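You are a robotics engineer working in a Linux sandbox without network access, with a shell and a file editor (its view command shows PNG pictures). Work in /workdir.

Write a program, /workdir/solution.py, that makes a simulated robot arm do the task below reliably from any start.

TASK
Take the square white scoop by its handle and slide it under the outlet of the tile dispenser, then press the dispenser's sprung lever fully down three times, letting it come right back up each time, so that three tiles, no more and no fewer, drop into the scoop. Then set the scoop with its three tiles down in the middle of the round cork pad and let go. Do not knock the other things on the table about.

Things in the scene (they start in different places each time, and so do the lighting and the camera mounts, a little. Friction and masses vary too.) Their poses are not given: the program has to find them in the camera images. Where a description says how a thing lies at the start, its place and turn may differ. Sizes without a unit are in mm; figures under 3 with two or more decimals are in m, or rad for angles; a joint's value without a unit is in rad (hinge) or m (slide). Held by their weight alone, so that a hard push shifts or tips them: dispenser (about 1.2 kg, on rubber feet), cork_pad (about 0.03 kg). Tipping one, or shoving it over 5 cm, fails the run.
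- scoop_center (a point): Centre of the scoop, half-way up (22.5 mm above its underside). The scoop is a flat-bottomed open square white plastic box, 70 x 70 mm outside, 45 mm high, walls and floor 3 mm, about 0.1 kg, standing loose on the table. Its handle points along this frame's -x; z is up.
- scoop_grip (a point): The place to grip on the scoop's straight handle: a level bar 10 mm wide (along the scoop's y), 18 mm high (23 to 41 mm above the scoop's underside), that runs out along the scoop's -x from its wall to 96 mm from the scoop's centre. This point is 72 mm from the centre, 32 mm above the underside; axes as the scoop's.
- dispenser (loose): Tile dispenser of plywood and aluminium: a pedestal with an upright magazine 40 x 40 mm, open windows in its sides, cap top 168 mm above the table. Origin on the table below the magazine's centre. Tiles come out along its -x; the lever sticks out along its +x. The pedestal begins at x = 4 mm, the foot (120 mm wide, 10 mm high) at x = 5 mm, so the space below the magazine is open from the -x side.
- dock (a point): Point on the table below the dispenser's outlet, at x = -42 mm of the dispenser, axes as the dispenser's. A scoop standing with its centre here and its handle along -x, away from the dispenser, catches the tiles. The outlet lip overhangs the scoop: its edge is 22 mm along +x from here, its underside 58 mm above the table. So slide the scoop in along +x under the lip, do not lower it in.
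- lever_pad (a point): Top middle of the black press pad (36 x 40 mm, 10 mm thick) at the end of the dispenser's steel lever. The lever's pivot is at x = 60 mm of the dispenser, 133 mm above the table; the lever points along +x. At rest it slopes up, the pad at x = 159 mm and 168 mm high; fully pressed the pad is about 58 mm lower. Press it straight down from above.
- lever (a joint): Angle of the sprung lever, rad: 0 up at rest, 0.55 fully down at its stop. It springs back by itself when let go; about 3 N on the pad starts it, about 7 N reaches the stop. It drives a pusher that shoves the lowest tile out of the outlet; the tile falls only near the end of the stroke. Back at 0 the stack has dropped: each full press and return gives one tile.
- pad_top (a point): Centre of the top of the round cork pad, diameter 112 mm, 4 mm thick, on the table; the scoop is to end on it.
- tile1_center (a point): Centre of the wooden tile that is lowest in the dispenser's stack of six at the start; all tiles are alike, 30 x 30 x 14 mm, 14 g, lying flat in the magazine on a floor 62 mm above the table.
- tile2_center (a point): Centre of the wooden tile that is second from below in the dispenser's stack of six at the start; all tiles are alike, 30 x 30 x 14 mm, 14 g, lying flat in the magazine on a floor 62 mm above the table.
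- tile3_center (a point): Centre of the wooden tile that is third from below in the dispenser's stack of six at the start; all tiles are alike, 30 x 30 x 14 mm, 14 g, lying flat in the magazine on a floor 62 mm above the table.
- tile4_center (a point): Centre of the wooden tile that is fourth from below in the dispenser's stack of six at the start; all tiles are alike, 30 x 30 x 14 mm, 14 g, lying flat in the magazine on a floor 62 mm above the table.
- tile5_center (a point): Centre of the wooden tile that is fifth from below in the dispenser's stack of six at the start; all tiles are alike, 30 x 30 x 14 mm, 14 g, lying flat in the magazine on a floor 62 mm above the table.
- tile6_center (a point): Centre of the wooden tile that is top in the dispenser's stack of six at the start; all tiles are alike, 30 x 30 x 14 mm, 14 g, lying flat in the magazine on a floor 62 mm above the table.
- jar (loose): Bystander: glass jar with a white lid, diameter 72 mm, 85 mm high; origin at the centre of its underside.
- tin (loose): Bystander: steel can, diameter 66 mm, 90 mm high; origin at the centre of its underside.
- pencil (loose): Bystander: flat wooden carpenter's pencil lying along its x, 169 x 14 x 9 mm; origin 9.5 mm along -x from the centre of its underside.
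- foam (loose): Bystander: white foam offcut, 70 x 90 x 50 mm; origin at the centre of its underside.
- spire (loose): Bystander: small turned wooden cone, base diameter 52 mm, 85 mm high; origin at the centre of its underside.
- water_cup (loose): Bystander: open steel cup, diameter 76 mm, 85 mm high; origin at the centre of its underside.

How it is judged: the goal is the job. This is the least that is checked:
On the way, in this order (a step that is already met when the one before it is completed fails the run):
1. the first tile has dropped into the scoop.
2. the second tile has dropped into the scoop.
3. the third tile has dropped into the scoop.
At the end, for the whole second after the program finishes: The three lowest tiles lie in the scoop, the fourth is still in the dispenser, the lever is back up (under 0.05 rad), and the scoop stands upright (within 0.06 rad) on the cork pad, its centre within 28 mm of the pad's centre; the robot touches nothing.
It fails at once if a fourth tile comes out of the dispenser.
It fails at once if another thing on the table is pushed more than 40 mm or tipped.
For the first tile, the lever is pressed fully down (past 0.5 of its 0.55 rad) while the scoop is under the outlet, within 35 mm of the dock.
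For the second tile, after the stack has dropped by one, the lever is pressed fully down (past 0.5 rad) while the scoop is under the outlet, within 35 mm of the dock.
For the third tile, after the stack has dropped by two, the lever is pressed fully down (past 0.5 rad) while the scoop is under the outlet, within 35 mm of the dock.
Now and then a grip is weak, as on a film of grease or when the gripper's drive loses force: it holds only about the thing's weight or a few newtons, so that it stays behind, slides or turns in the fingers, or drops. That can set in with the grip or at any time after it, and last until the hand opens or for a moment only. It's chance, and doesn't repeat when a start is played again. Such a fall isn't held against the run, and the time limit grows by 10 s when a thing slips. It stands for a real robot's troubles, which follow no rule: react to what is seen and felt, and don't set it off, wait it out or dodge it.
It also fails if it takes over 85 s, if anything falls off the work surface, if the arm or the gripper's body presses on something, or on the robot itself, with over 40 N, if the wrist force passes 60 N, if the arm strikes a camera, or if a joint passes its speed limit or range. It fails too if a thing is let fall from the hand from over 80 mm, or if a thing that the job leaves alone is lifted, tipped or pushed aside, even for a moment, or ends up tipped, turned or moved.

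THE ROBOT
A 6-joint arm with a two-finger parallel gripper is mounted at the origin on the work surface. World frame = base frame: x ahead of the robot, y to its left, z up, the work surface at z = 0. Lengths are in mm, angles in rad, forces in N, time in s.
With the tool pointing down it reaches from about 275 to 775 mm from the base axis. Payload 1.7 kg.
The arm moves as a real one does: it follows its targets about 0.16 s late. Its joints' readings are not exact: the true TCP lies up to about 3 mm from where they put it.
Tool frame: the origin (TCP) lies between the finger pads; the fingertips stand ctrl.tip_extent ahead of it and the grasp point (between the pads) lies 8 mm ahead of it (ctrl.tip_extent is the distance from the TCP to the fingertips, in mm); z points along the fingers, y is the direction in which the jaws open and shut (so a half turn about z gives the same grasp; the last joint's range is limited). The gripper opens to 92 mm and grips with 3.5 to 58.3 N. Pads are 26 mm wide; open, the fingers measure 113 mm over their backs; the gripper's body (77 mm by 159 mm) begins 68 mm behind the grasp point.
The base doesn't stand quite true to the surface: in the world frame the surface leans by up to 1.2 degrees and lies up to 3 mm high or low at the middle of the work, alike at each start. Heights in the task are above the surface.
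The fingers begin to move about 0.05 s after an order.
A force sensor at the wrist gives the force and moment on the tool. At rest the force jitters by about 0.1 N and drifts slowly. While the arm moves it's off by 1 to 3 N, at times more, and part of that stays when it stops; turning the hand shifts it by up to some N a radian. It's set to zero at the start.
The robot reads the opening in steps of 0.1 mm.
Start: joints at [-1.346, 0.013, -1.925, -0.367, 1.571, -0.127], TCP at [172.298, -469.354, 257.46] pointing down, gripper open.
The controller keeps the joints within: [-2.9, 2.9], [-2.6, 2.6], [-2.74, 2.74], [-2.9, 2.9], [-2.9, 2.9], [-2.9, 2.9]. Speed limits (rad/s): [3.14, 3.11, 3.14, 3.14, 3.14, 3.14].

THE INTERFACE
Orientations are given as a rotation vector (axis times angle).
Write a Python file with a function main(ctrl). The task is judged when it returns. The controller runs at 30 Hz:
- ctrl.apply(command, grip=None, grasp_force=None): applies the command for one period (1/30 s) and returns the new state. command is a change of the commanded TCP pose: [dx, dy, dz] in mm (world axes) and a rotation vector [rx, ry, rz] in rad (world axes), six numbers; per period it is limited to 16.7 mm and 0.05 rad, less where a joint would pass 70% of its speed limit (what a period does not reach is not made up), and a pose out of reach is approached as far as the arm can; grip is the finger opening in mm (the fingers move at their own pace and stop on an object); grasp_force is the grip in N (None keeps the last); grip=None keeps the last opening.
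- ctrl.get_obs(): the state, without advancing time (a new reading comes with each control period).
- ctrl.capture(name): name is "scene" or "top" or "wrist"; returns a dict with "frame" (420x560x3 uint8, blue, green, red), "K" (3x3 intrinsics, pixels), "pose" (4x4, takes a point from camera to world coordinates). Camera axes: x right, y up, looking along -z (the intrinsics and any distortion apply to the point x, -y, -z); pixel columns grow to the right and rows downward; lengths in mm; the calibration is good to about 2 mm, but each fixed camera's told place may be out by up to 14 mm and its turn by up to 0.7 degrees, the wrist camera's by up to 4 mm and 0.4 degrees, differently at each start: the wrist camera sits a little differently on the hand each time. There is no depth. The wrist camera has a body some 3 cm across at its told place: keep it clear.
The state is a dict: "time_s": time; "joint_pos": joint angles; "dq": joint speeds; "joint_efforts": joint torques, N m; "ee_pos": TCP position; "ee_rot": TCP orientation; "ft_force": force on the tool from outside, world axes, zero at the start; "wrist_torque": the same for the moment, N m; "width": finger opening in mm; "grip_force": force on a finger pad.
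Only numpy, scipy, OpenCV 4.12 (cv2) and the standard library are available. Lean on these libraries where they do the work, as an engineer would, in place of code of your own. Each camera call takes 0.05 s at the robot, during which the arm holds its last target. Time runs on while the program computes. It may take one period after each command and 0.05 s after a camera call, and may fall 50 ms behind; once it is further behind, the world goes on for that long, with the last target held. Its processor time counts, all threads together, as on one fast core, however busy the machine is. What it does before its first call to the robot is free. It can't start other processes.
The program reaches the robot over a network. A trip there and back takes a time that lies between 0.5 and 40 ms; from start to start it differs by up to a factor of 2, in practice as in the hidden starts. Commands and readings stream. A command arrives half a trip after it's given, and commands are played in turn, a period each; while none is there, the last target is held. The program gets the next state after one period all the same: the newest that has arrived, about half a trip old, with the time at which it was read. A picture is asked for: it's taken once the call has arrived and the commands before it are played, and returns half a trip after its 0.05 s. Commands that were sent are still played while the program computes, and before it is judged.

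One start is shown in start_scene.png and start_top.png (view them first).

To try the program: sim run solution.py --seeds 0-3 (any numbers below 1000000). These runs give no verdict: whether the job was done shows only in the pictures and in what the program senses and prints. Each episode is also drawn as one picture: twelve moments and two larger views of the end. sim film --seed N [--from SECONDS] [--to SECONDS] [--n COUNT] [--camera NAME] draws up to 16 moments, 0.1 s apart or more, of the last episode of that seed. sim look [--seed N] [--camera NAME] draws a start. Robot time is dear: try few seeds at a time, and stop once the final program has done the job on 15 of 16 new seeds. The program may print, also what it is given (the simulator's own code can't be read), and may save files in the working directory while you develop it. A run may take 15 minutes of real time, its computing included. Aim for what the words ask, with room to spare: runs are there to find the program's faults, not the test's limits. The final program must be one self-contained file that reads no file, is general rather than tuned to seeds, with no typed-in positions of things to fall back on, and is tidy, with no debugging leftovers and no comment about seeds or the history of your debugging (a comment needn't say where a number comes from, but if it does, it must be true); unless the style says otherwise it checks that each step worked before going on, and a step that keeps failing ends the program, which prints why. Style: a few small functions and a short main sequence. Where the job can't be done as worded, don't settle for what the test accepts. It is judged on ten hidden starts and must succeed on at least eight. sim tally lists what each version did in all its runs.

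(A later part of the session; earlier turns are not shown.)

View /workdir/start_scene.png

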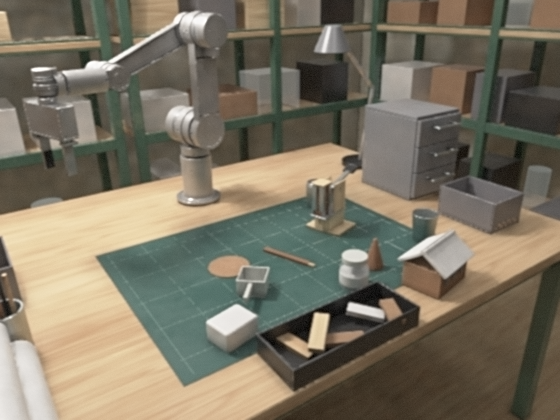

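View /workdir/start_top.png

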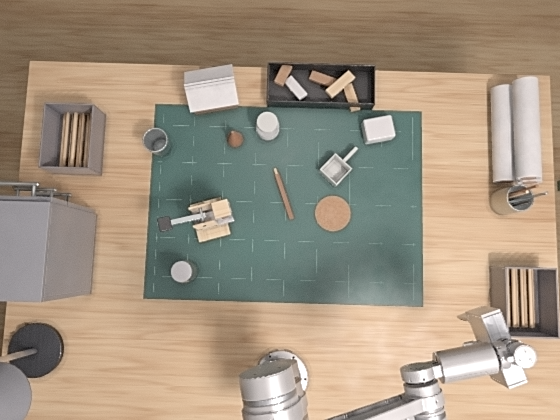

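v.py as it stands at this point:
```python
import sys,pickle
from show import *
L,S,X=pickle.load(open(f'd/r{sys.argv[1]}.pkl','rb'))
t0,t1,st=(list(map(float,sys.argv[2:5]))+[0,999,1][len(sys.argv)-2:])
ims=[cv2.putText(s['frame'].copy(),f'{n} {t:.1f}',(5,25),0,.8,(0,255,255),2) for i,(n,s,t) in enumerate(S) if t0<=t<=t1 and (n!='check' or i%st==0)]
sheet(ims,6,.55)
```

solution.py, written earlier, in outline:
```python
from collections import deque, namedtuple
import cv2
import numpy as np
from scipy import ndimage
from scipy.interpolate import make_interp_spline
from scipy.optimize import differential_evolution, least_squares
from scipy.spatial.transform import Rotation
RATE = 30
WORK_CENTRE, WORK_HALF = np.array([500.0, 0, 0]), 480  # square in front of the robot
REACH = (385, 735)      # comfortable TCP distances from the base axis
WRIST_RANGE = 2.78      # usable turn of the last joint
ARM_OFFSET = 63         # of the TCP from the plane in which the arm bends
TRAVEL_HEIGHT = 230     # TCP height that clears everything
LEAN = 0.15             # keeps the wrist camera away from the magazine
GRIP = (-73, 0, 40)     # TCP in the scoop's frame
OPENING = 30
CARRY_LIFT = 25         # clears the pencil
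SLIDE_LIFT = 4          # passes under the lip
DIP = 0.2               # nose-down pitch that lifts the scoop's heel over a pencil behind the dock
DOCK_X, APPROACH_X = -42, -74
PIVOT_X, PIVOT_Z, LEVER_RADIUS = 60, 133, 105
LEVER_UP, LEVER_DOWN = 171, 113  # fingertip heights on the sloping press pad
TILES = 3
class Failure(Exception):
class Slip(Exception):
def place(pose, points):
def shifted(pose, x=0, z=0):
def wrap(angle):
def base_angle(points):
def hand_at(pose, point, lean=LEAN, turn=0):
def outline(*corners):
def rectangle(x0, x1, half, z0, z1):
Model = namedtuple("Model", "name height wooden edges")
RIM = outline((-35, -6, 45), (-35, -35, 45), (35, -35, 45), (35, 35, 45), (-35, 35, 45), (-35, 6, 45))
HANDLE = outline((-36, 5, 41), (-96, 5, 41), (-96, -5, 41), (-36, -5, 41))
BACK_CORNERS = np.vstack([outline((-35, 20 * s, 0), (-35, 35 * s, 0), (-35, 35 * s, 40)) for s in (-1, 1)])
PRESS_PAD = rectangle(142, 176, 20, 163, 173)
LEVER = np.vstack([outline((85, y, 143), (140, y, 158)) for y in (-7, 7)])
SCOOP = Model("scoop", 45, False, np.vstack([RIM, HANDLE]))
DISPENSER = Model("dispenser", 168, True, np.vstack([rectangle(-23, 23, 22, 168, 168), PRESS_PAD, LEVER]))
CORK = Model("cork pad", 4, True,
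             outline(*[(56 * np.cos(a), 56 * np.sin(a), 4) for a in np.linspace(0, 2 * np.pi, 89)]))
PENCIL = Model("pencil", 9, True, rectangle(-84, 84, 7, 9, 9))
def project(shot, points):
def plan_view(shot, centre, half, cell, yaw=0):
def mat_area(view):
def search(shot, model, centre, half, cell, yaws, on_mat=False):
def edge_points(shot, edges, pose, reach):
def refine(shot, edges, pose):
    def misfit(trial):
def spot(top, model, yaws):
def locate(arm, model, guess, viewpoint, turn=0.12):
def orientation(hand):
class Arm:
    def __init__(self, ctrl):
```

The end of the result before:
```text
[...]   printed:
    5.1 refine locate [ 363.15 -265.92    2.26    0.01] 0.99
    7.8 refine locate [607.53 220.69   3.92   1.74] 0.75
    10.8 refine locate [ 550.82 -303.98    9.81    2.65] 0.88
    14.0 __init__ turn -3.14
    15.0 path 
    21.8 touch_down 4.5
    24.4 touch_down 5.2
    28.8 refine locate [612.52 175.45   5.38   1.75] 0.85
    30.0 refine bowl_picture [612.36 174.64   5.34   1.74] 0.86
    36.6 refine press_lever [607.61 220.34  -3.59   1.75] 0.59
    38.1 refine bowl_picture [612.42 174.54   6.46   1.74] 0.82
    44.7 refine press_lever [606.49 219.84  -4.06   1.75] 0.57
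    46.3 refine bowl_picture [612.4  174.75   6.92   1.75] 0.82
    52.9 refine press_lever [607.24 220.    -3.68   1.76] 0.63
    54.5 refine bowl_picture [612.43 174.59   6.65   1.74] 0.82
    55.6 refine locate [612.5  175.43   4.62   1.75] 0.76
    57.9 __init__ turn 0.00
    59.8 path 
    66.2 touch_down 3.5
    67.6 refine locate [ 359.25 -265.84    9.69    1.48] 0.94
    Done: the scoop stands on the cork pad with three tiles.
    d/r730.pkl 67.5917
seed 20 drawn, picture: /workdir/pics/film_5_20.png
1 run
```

```bash
cd /workdir; python3 v.py 4172 0 99 3; mv m.png m2.png; python3 v.py 730 0 99 3
```

View /workdir/m.png

View /workdir/m2.png

View /workdir/pics/film_4_1.png

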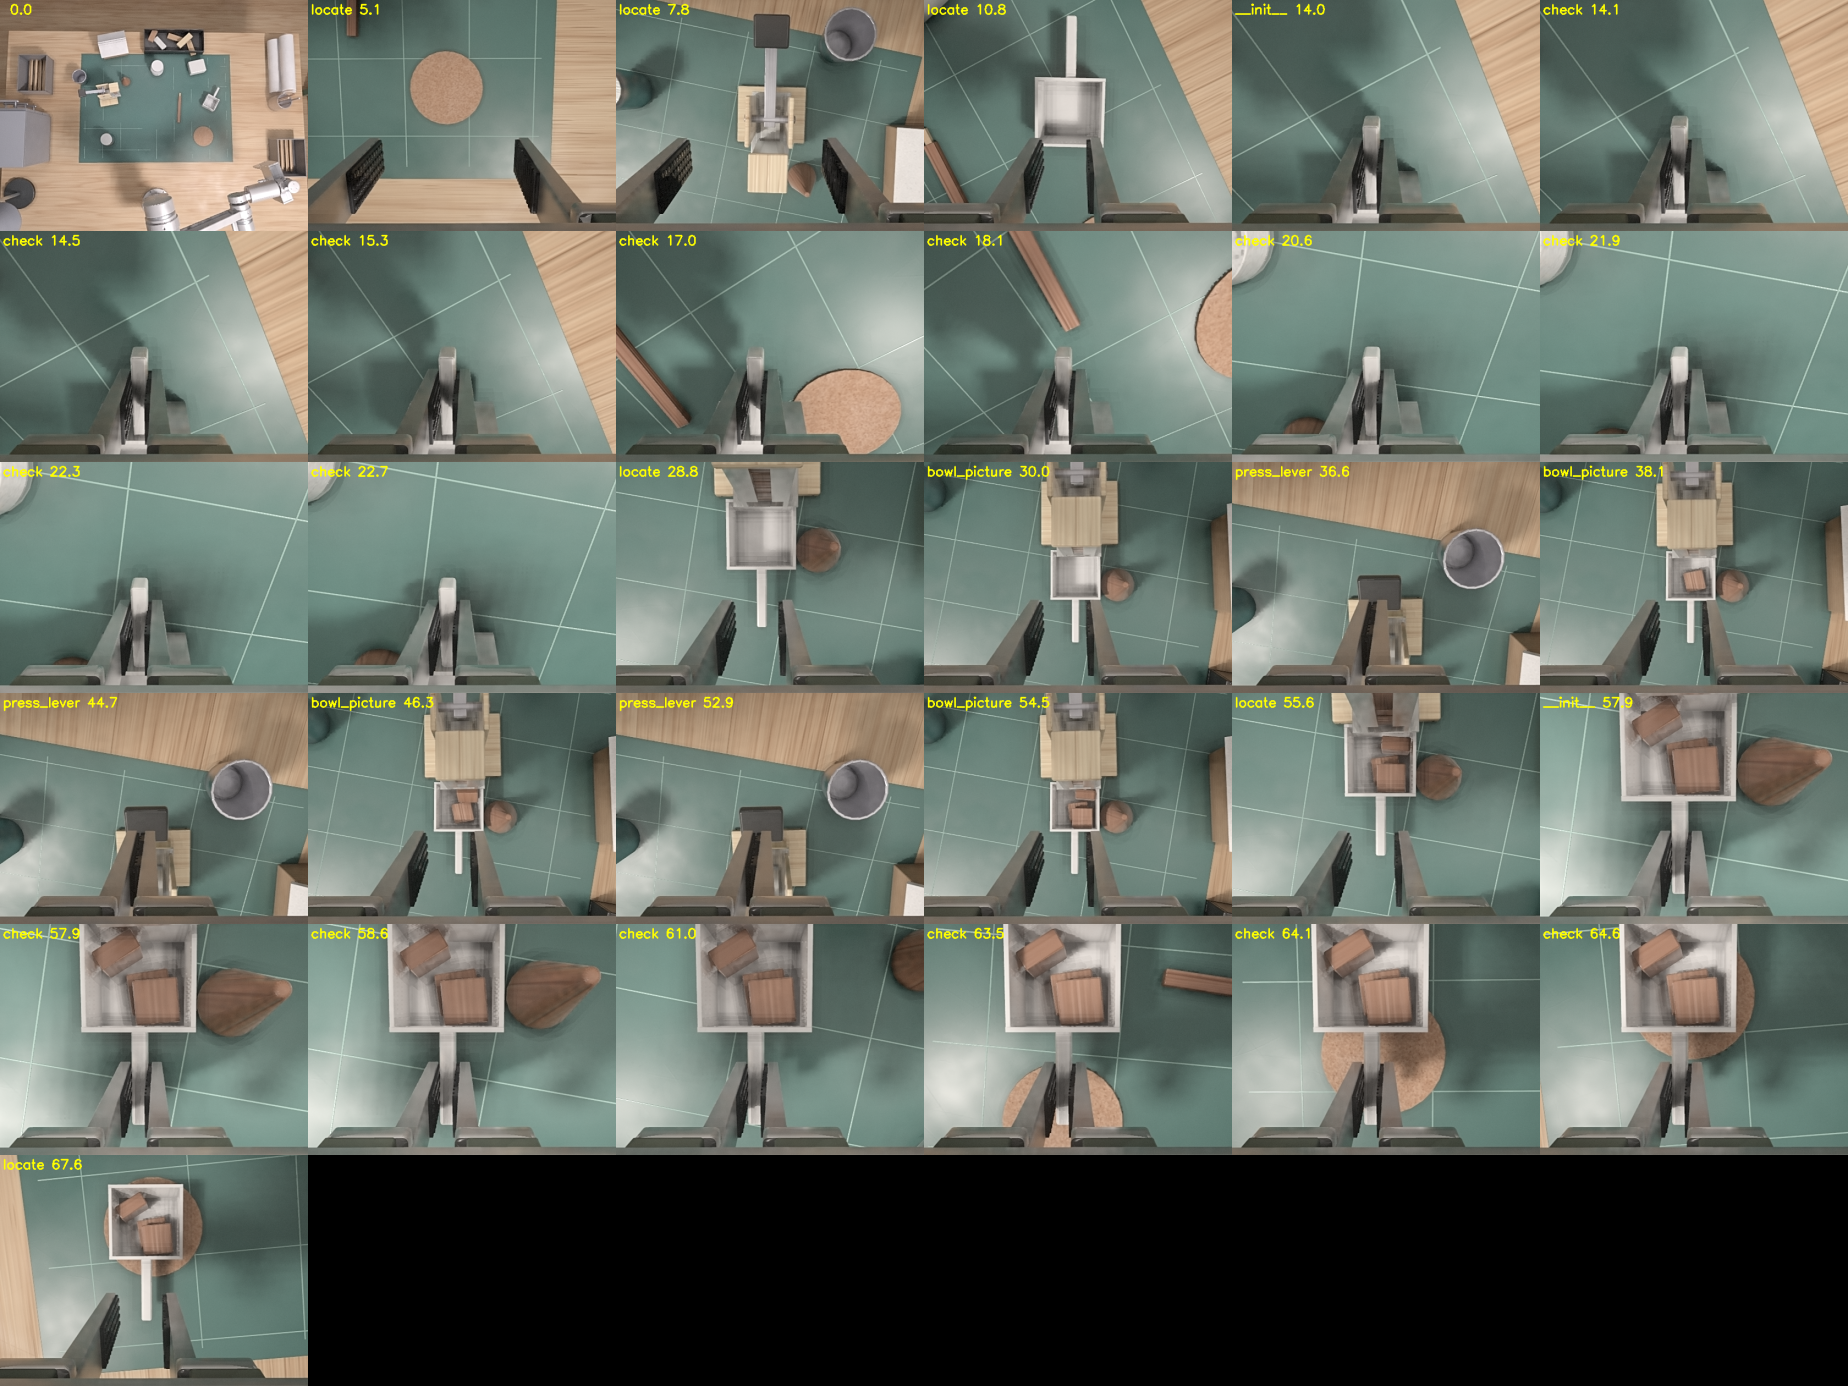

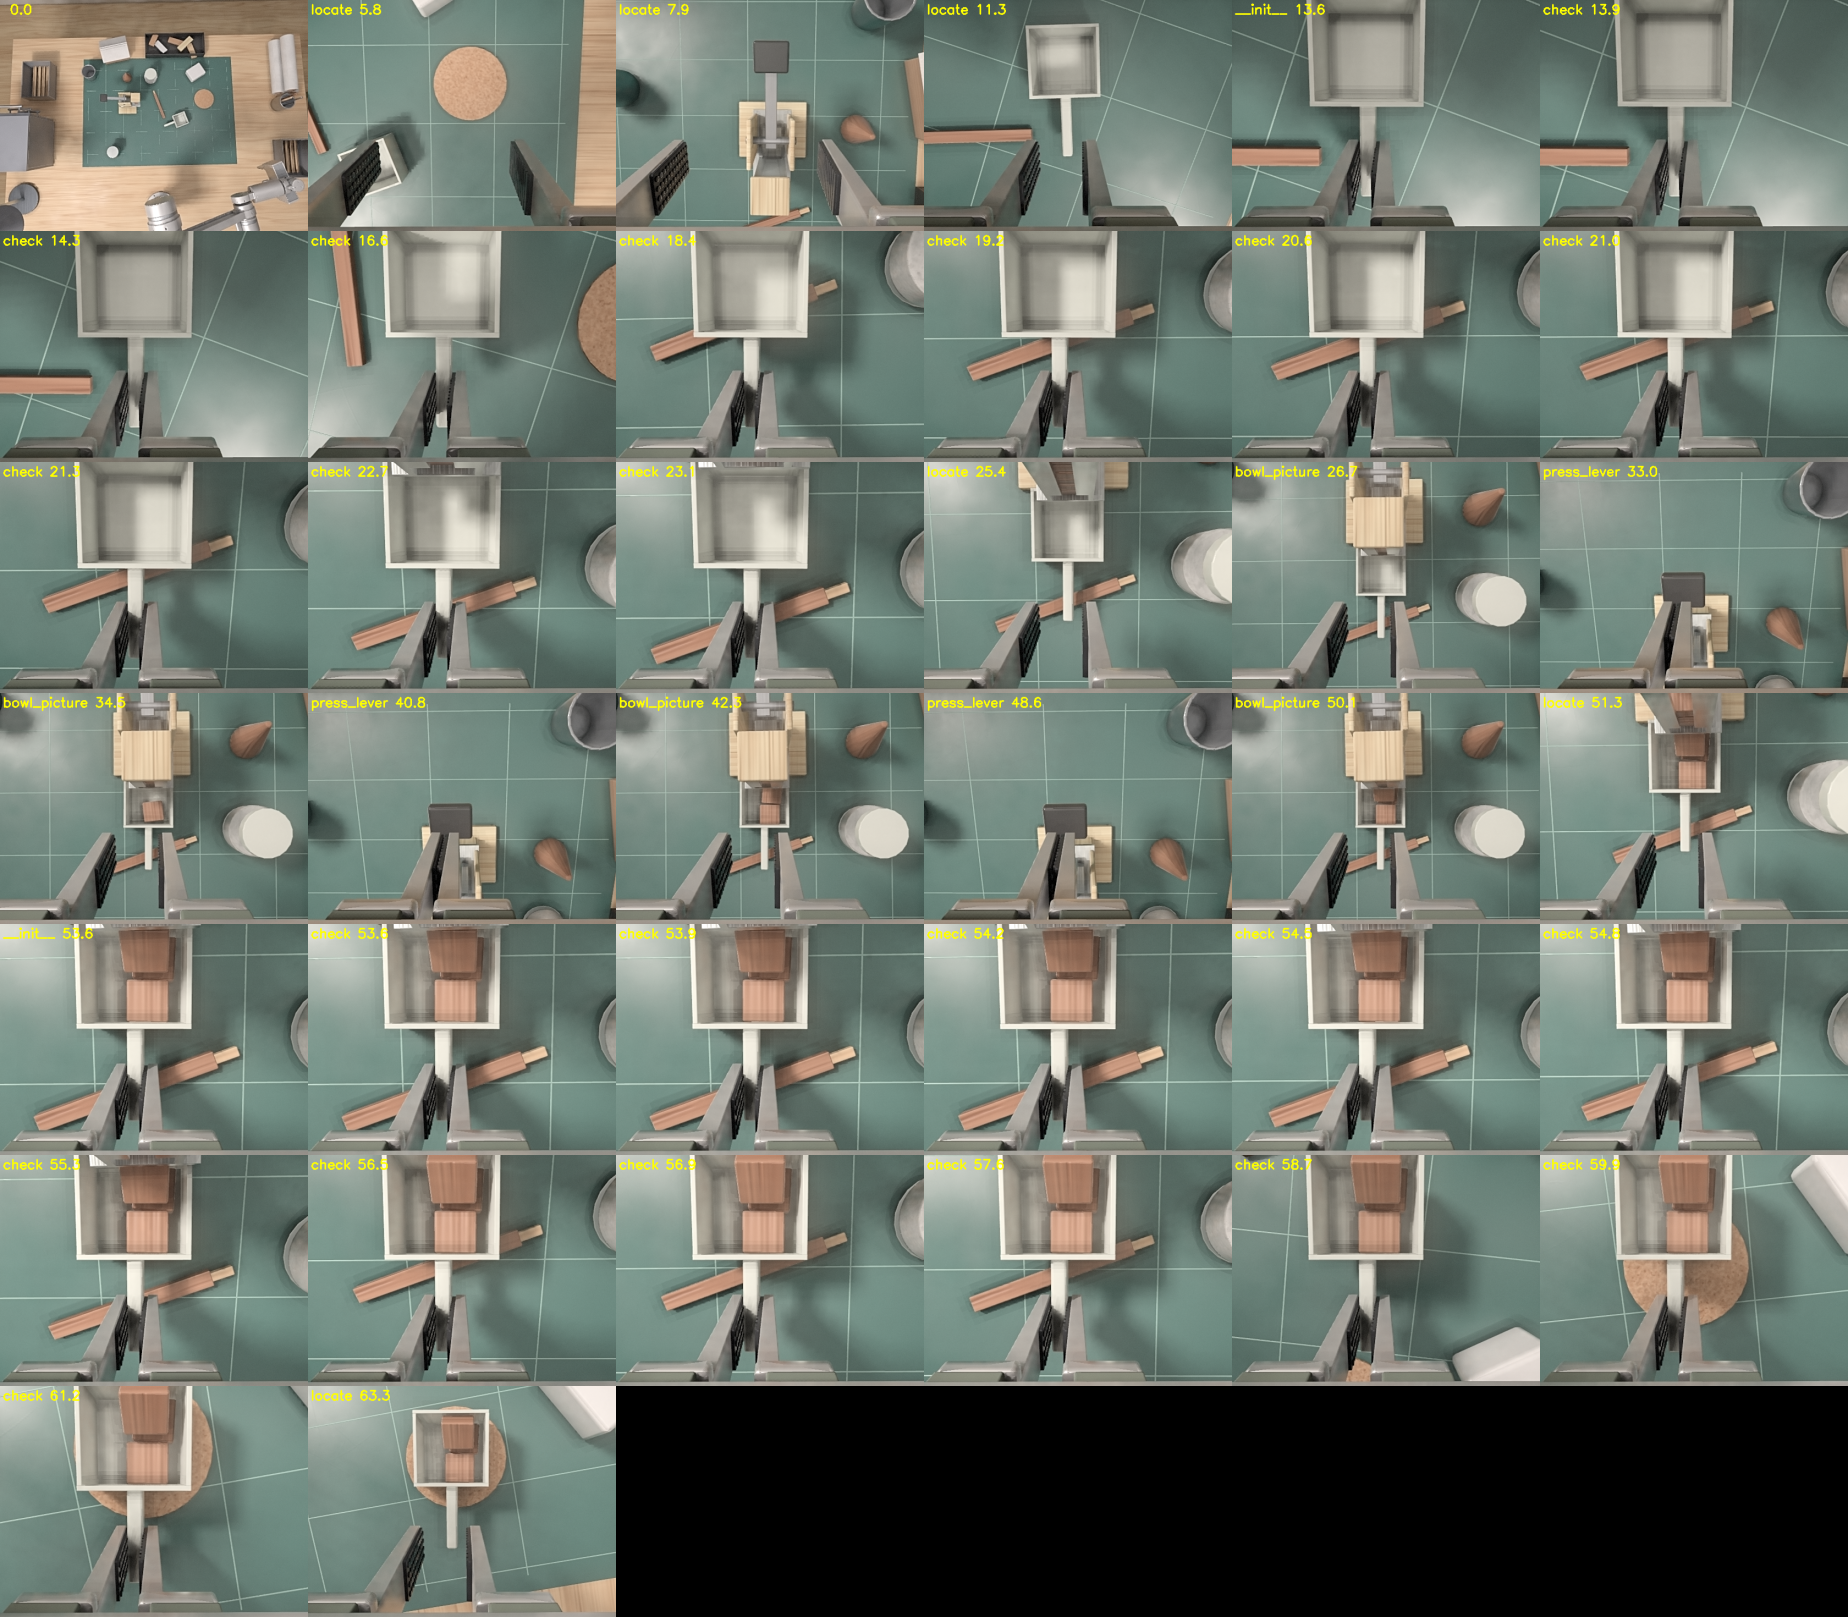

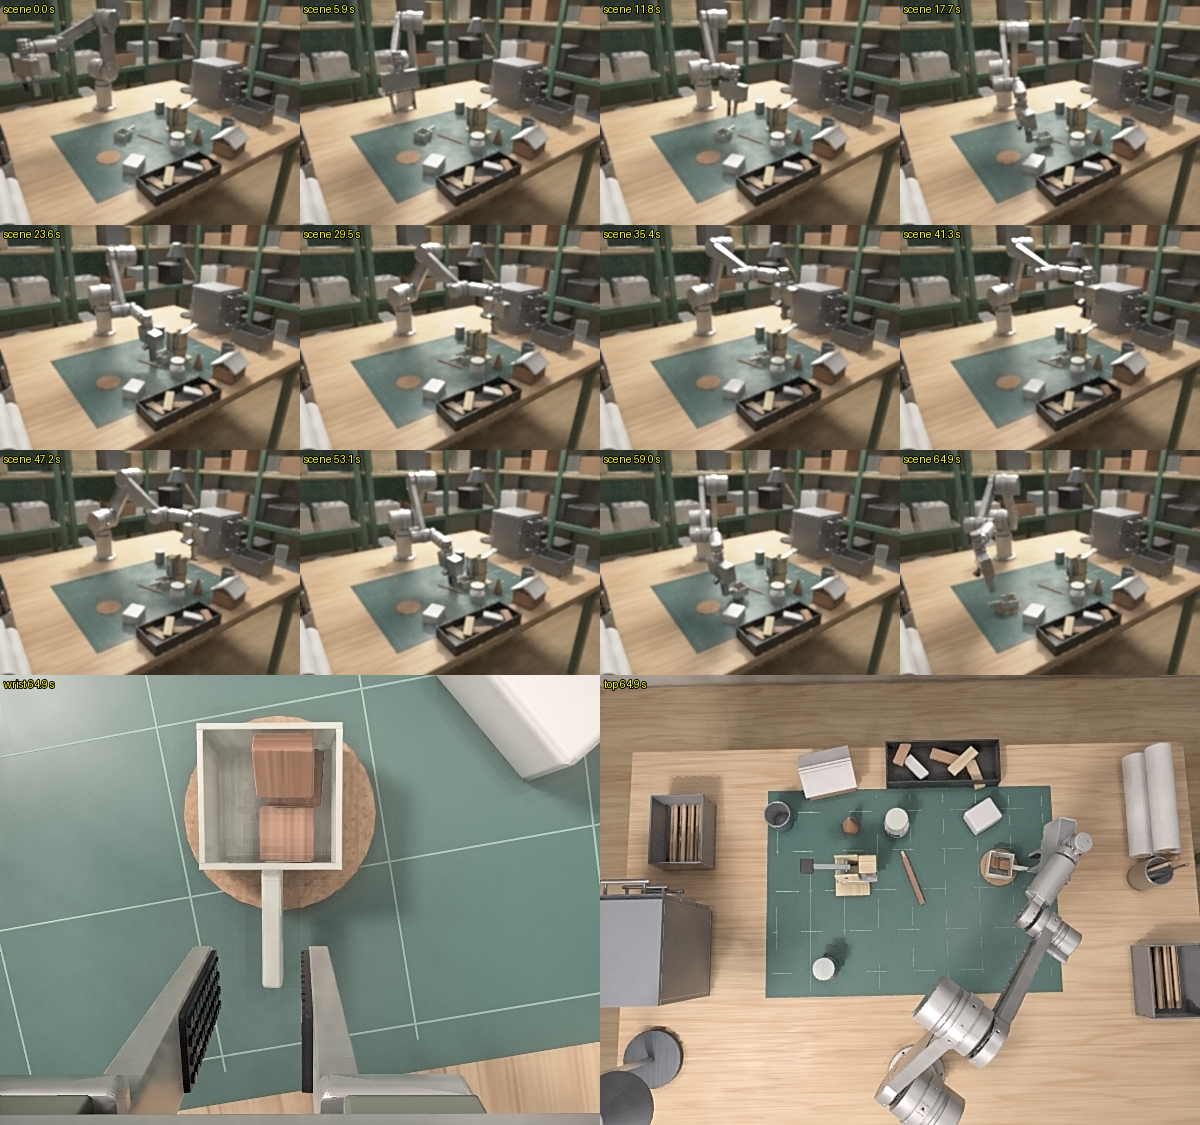

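```bash
cd /workdir; (for s in $(seq 24 71); do sim look --seed $s --camera top; done > looks.txt 2>&1 &) ; cat > t6.py <<'E'
from solution import *
import pickle,sys
np.set_printoptions(precision=2,suppress=True,linewidth=220)
rows=[]
for r in sys.argv[1:]:
    L,S,X=pickle.load(open(f'd/r{r}.pkl','rb'))
    g=shifted(X[0][3][-1],32); P=[]
    for n,s,t in S:
        if n=='bowl_picture':
            p,_=refine(s,SCOOP.edges,search(s,SCOOP,g[:3],20,1.5,[g[3]])); P.append(cv2.GaussianBlur(plan_view(s,place(p,[0,0,30]),30,1,p[3])[:48],(0,0),1))
    print(r,[(int(((abs(a-b).max(2)>18)&(a[...,2]>1.25*a[...,0])).sum()),int((abs(a-b).max(2)>12).sum())) for a,b in zip(P[1:],P)])
    rows.append(np.hstack(P))
    Z=np.array([(o['time_s'],o['ee_pos'][2],*o['ft_force']) for n,o in L if n=='press_lever']); Z=Z[:len(Z)//3]; i=Z[:,4].argmax()
    print(Z[i-36:i+8:2,1].round(1),Z[i-36:i+8:2,4].round(1),np.hypot(Z[:,2],Z[:,3]).max(),sep='\n')
    M=np.array([(o['time_s'],Rotation.from_rotvec(o['ee_rot']).inv().apply(o['wrist_torque'])[1],o['wrist_torque'][2],*o['ft_force']) for n,o in L if 13<o['time_s']<25])
    print(len([1 for n,_,_ in S if n=='check']));print(M[::9].T)
cv2.imwrite('m.png',cv2.resize(np.uint8(np.vstack(rows)),None,fx=4,fy=4))
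E
python3 t6.py 1741 4172 730
```

View /workdir/m.png

```text
1741 [(957, 2152), (805, 1273), (374, 615)]
[141.3 140.8 140.4 139.9 139.4 138.9 138.4 137.9 137.3 136.8 136.3 135.8 135.2 134.7 134.  133.7 133.5 133.6 133.5 133.7 134.9 138.1]
[ 6.6  6.7  6.3  6.4  6.8  6.7  6.7  6.4  6.5  6.7  6.6  6.9  7.3  7.   7.3 11.  12.3 12.2 12.7 10.1  4.7  5. ]
7.8804228302682775
57
[[13.02 13.32 13.62 13.92 14.33 14.93 15.57 15.98 16.28 16.64 16.94 17.24 17.6  17.9  18.32 18.68 18.98 19.28 19.64 20.   20.37 20.84 21.2  21.5  21.87 22.17 22.47 22.82 23.12 23.48 23.78 24.14 24.44 24.93]
 [-0.09 -0.08 -0.09  0.12  0.12 -0.19 -0.17 -0.18 -0.18 -0.18 -0.19 -0.19 -0.2  -0.2  -0.22 -0.19 -0.21 -0.21 -0.21 -0.22 -0.24 -0.23 -0.2  -0.19 -0.2  -0.18 -0.19 -0.17 -0.2  -0.19 -0.21 -0.2  -0.21 -0.12]
 [ 0.01 -0.01  0.   -0.05 -0.06  0.01  0.01  0.    0.01  0.    0.01  0.01  0.    0.    0.    0.01  0.    0.   -0.    0.01  0.02  0.02  0.01  0.01  0.01  0.02  0.    0.01 -0.    0.    0.01  0.    0.01  0.  ]
 [ 1.03  0.32 -0.04 -0.68 -0.56  0.4   0.32  0.51  0.86  0.94  0.74  0.1  -0.05  0.14 -0.07 -1.01 -0.66 -1.97 -0.94 -0.19 -1.24 -0.97 -0.22 -0.51 -0.25 -0.46 -1.55 -0.14 -0.9  -0.66 -0.62 -0.52 -0.97 -0.79]
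 [-2.23 -1.03 -0.15 -0.08  0.07 -0.7  -0.67 -0.37 -1.44 -0.04 -1.13 -1.02  1.44  1.76  0.11  0.36 -0.79 -0.43  0.02 -1.14 -2.26 -1.26 -1.76 -0.93 -1.07 -0.07 -0.12  0.41 -0.75 -0.41 -0.84 -0.68 -1.31 -0.58]
 [-0.77 -0.51 -0.18  1.86  1.89 -1.39 -1.27 -0.85 -1.45 -0.71 -2.02 -0.69 -3.24 -1.83  0.13 -1.39 -1.77 -1.91 -1.18 -1.64 -0.66 -0.81  0.16 -1.79  0.23 -1.88 -1.28 -1.34 -0.13 -1.13 -0.79 -0.95 -0.65 -0.25]]
4172 [(1004, 1892), (855, 1238), (375, 716)]
[141.4 140.9 140.5 140.  139.5 139.  138.6 138.1 137.6 137.  136.6 136.1 135.5 134.9 134.5 134.3 134.3 134.3 134.2 134.7 136.6 140.6]
[ 6.6  6.8  6.7  6.9  6.8  7.   7.2  7.1  7.1  7.6  7.4  7.   7.3  7.   9.7 11.6 11.9 11.9 13.5  6.3  4.2  3.5]
8.675417062569913
64
[[13.03 13.32 13.62 14.17 14.59 15.16 15.46 15.76 16.12 16.42 16.78 17.08 17.38 17.74 18.04 18.47 18.83 19.19 19.62 19.98 20.28 20.58 21.19 21.68 21.98 22.34 22.64 23.13 23.49 23.86 24.16 24.46 24.76]
 [-0.1  -0.12 -0.08 -0.19 -0.21 -0.21 -0.2  -0.18 -0.21 -0.18 -0.19 -0.18 -0.21 -0.22 -0.18 -0.15 -0.18 -0.02  0.    0.01  0.    0.14  0.01 -0.01  0.   -0.   -0.02 -0.14 -0.17 -0.17 -0.06 -0.07 -0.07]
 [ 0.    0.   -0.03 -0.    0.01 -0.   -0.    0.01  0.01  0.01  0.    0.01  0.01  0.    0.01  0.01  0.01  0.01  0.01  0.01  0.01  0.06 -0.    0.01  0.01 -0.    0.01  0.01  0.   -0.    0.01  0.02  0.01]
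 [-0.28 -0.11 -0.76  0.68  0.04 -0.07 -0.6   0.31 -0.9  -0.66 -0.14 -0.54 -1.08 -0.37  0.13 -0.26 -0.31 -0.7  -0.16 -0.48 -0.49 -0.89 -0.02  0.31 -0.78 -0.11 -0.77 -0.65  0.02 -0.2  -0.4  -0.34  1.85]
 [ 0.08  0.61  0.52  0.29  0.65  0.4   0.37  1.94 -0.52  0.78  1.35  0.23 -0.56  2.33  1.95  0.89  0.71  0.48  0.61  0.56  0.89 -0.18  0.54  0.42 -0.01  0.56 -0.49  0.86  0.5   0.84  0.93  0.87  1.97]
 [ 0.16  0.05  2.75  0.5  -1.63 -1.11 -1.04 -2.89 -2.3  -1.26 -1.23 -2.36 -3.36 -1.01 -1.5  -0.38 -0.9  -1.2  -1.27 -1.05 -1.3   1.55 -1.7  -0.48 -1.22 -0.88  0.26 -1.66 -0.95 -0.73  0.23  0.12 -2.84]]
730 [(920, 2183), (400, 769), (891, 1489)]
[139.7 139.2 138.7 138.3 137.8 137.3 136.8 136.3 135.8 135.3 134.8 134.3 133.7 133.  132.8 132.7 132.7 132.7 132.5 133.1 134.9 138.9]
[ 6.8  7.2  6.8  6.6  6.8  6.5  6.5  6.7  6.6  6.9  6.7  6.7  6.8  7.8 10.6 11.3 11.4 11.4 12.4  5.8  5.2  4.9]
7.012169556233895
44
[[13.03 13.32 13.62 13.93 14.49 14.96 15.52 15.88 16.23 16.52 16.82 17.23 17.59 17.89 18.24 18.54 18.84 19.2  19.5  19.85 20.15 20.45 20.81 21.11 21.46 21.76 22.23 22.79 23.09 23.39 23.75 24.05 24.35 24.65 24.95]
 [ 0.1   0.08  0.08 -0.04  0.13  0.15  0.18  0.2   0.11  0.15  0.15  0.16  0.15  0.15  0.12  0.15  0.15  0.13  0.15  0.13  0.15  0.14  0.15  0.14  0.15  0.03 -0.05  0.15  0.15  0.14  0.15  0.15 -0.02  0.08  0.09]
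 [-0.01 -0.01 -0.02 -0.03  0.    0.    0.   -0.01 -0.    0.01 -0.    0.01  0.01  0.01  0.01  0.01 -0.   -0.01 -0.02 -0.02 -0.    0.01 -0.01  0.01 -0.01  0.04 -0.06  0.    0.    0.    0.   -0.    0.06 -0.01 -0.  ]
 [ 0.06 -0.57 -0.48 -0.72  0.24 -0.3   0.02  0.31 -0.47 -0.07  0.6   1.43  0.7   0.78 -0.65 -0.2  -0.4   0.76  0.47  0.85 -0.16 -0.34  0.07  0.21 -0.1  -0.49  0.14  0.94  0.85 -0.12  0.03  0.39 -0.52  0.01 -0.11]
 [ 0.28  0.15  0.46  0.56  0.74 -0.33 -0.13  0.8   1.72 -1.07  0.25 -0.57 -1.47 -0.29  0.48  0.77 -0.09 -0.03  0.13  0.97 -0.34  0.48  0.12  0.24  0.65 -0.09  0.45 -0.46 -0.23  0.31 -0.11  0.   -0.88  0.52  0.26]
 [ 0.37  0.06  0.51  1.08 -0.48 -0.04 -0.31 -0.49 -1.74  0.23 -0.74 -0.4  -0.27 -1.88  0.92  0.41  0.21 -1.17 -0.69  0.13 -2.14 -0.33 -1.22 -0.54 -0.89  0.93  1.54 -0.3  -1.49 -0.6  -0.79 -0.81  2.86 -0.14  0.41]]
```

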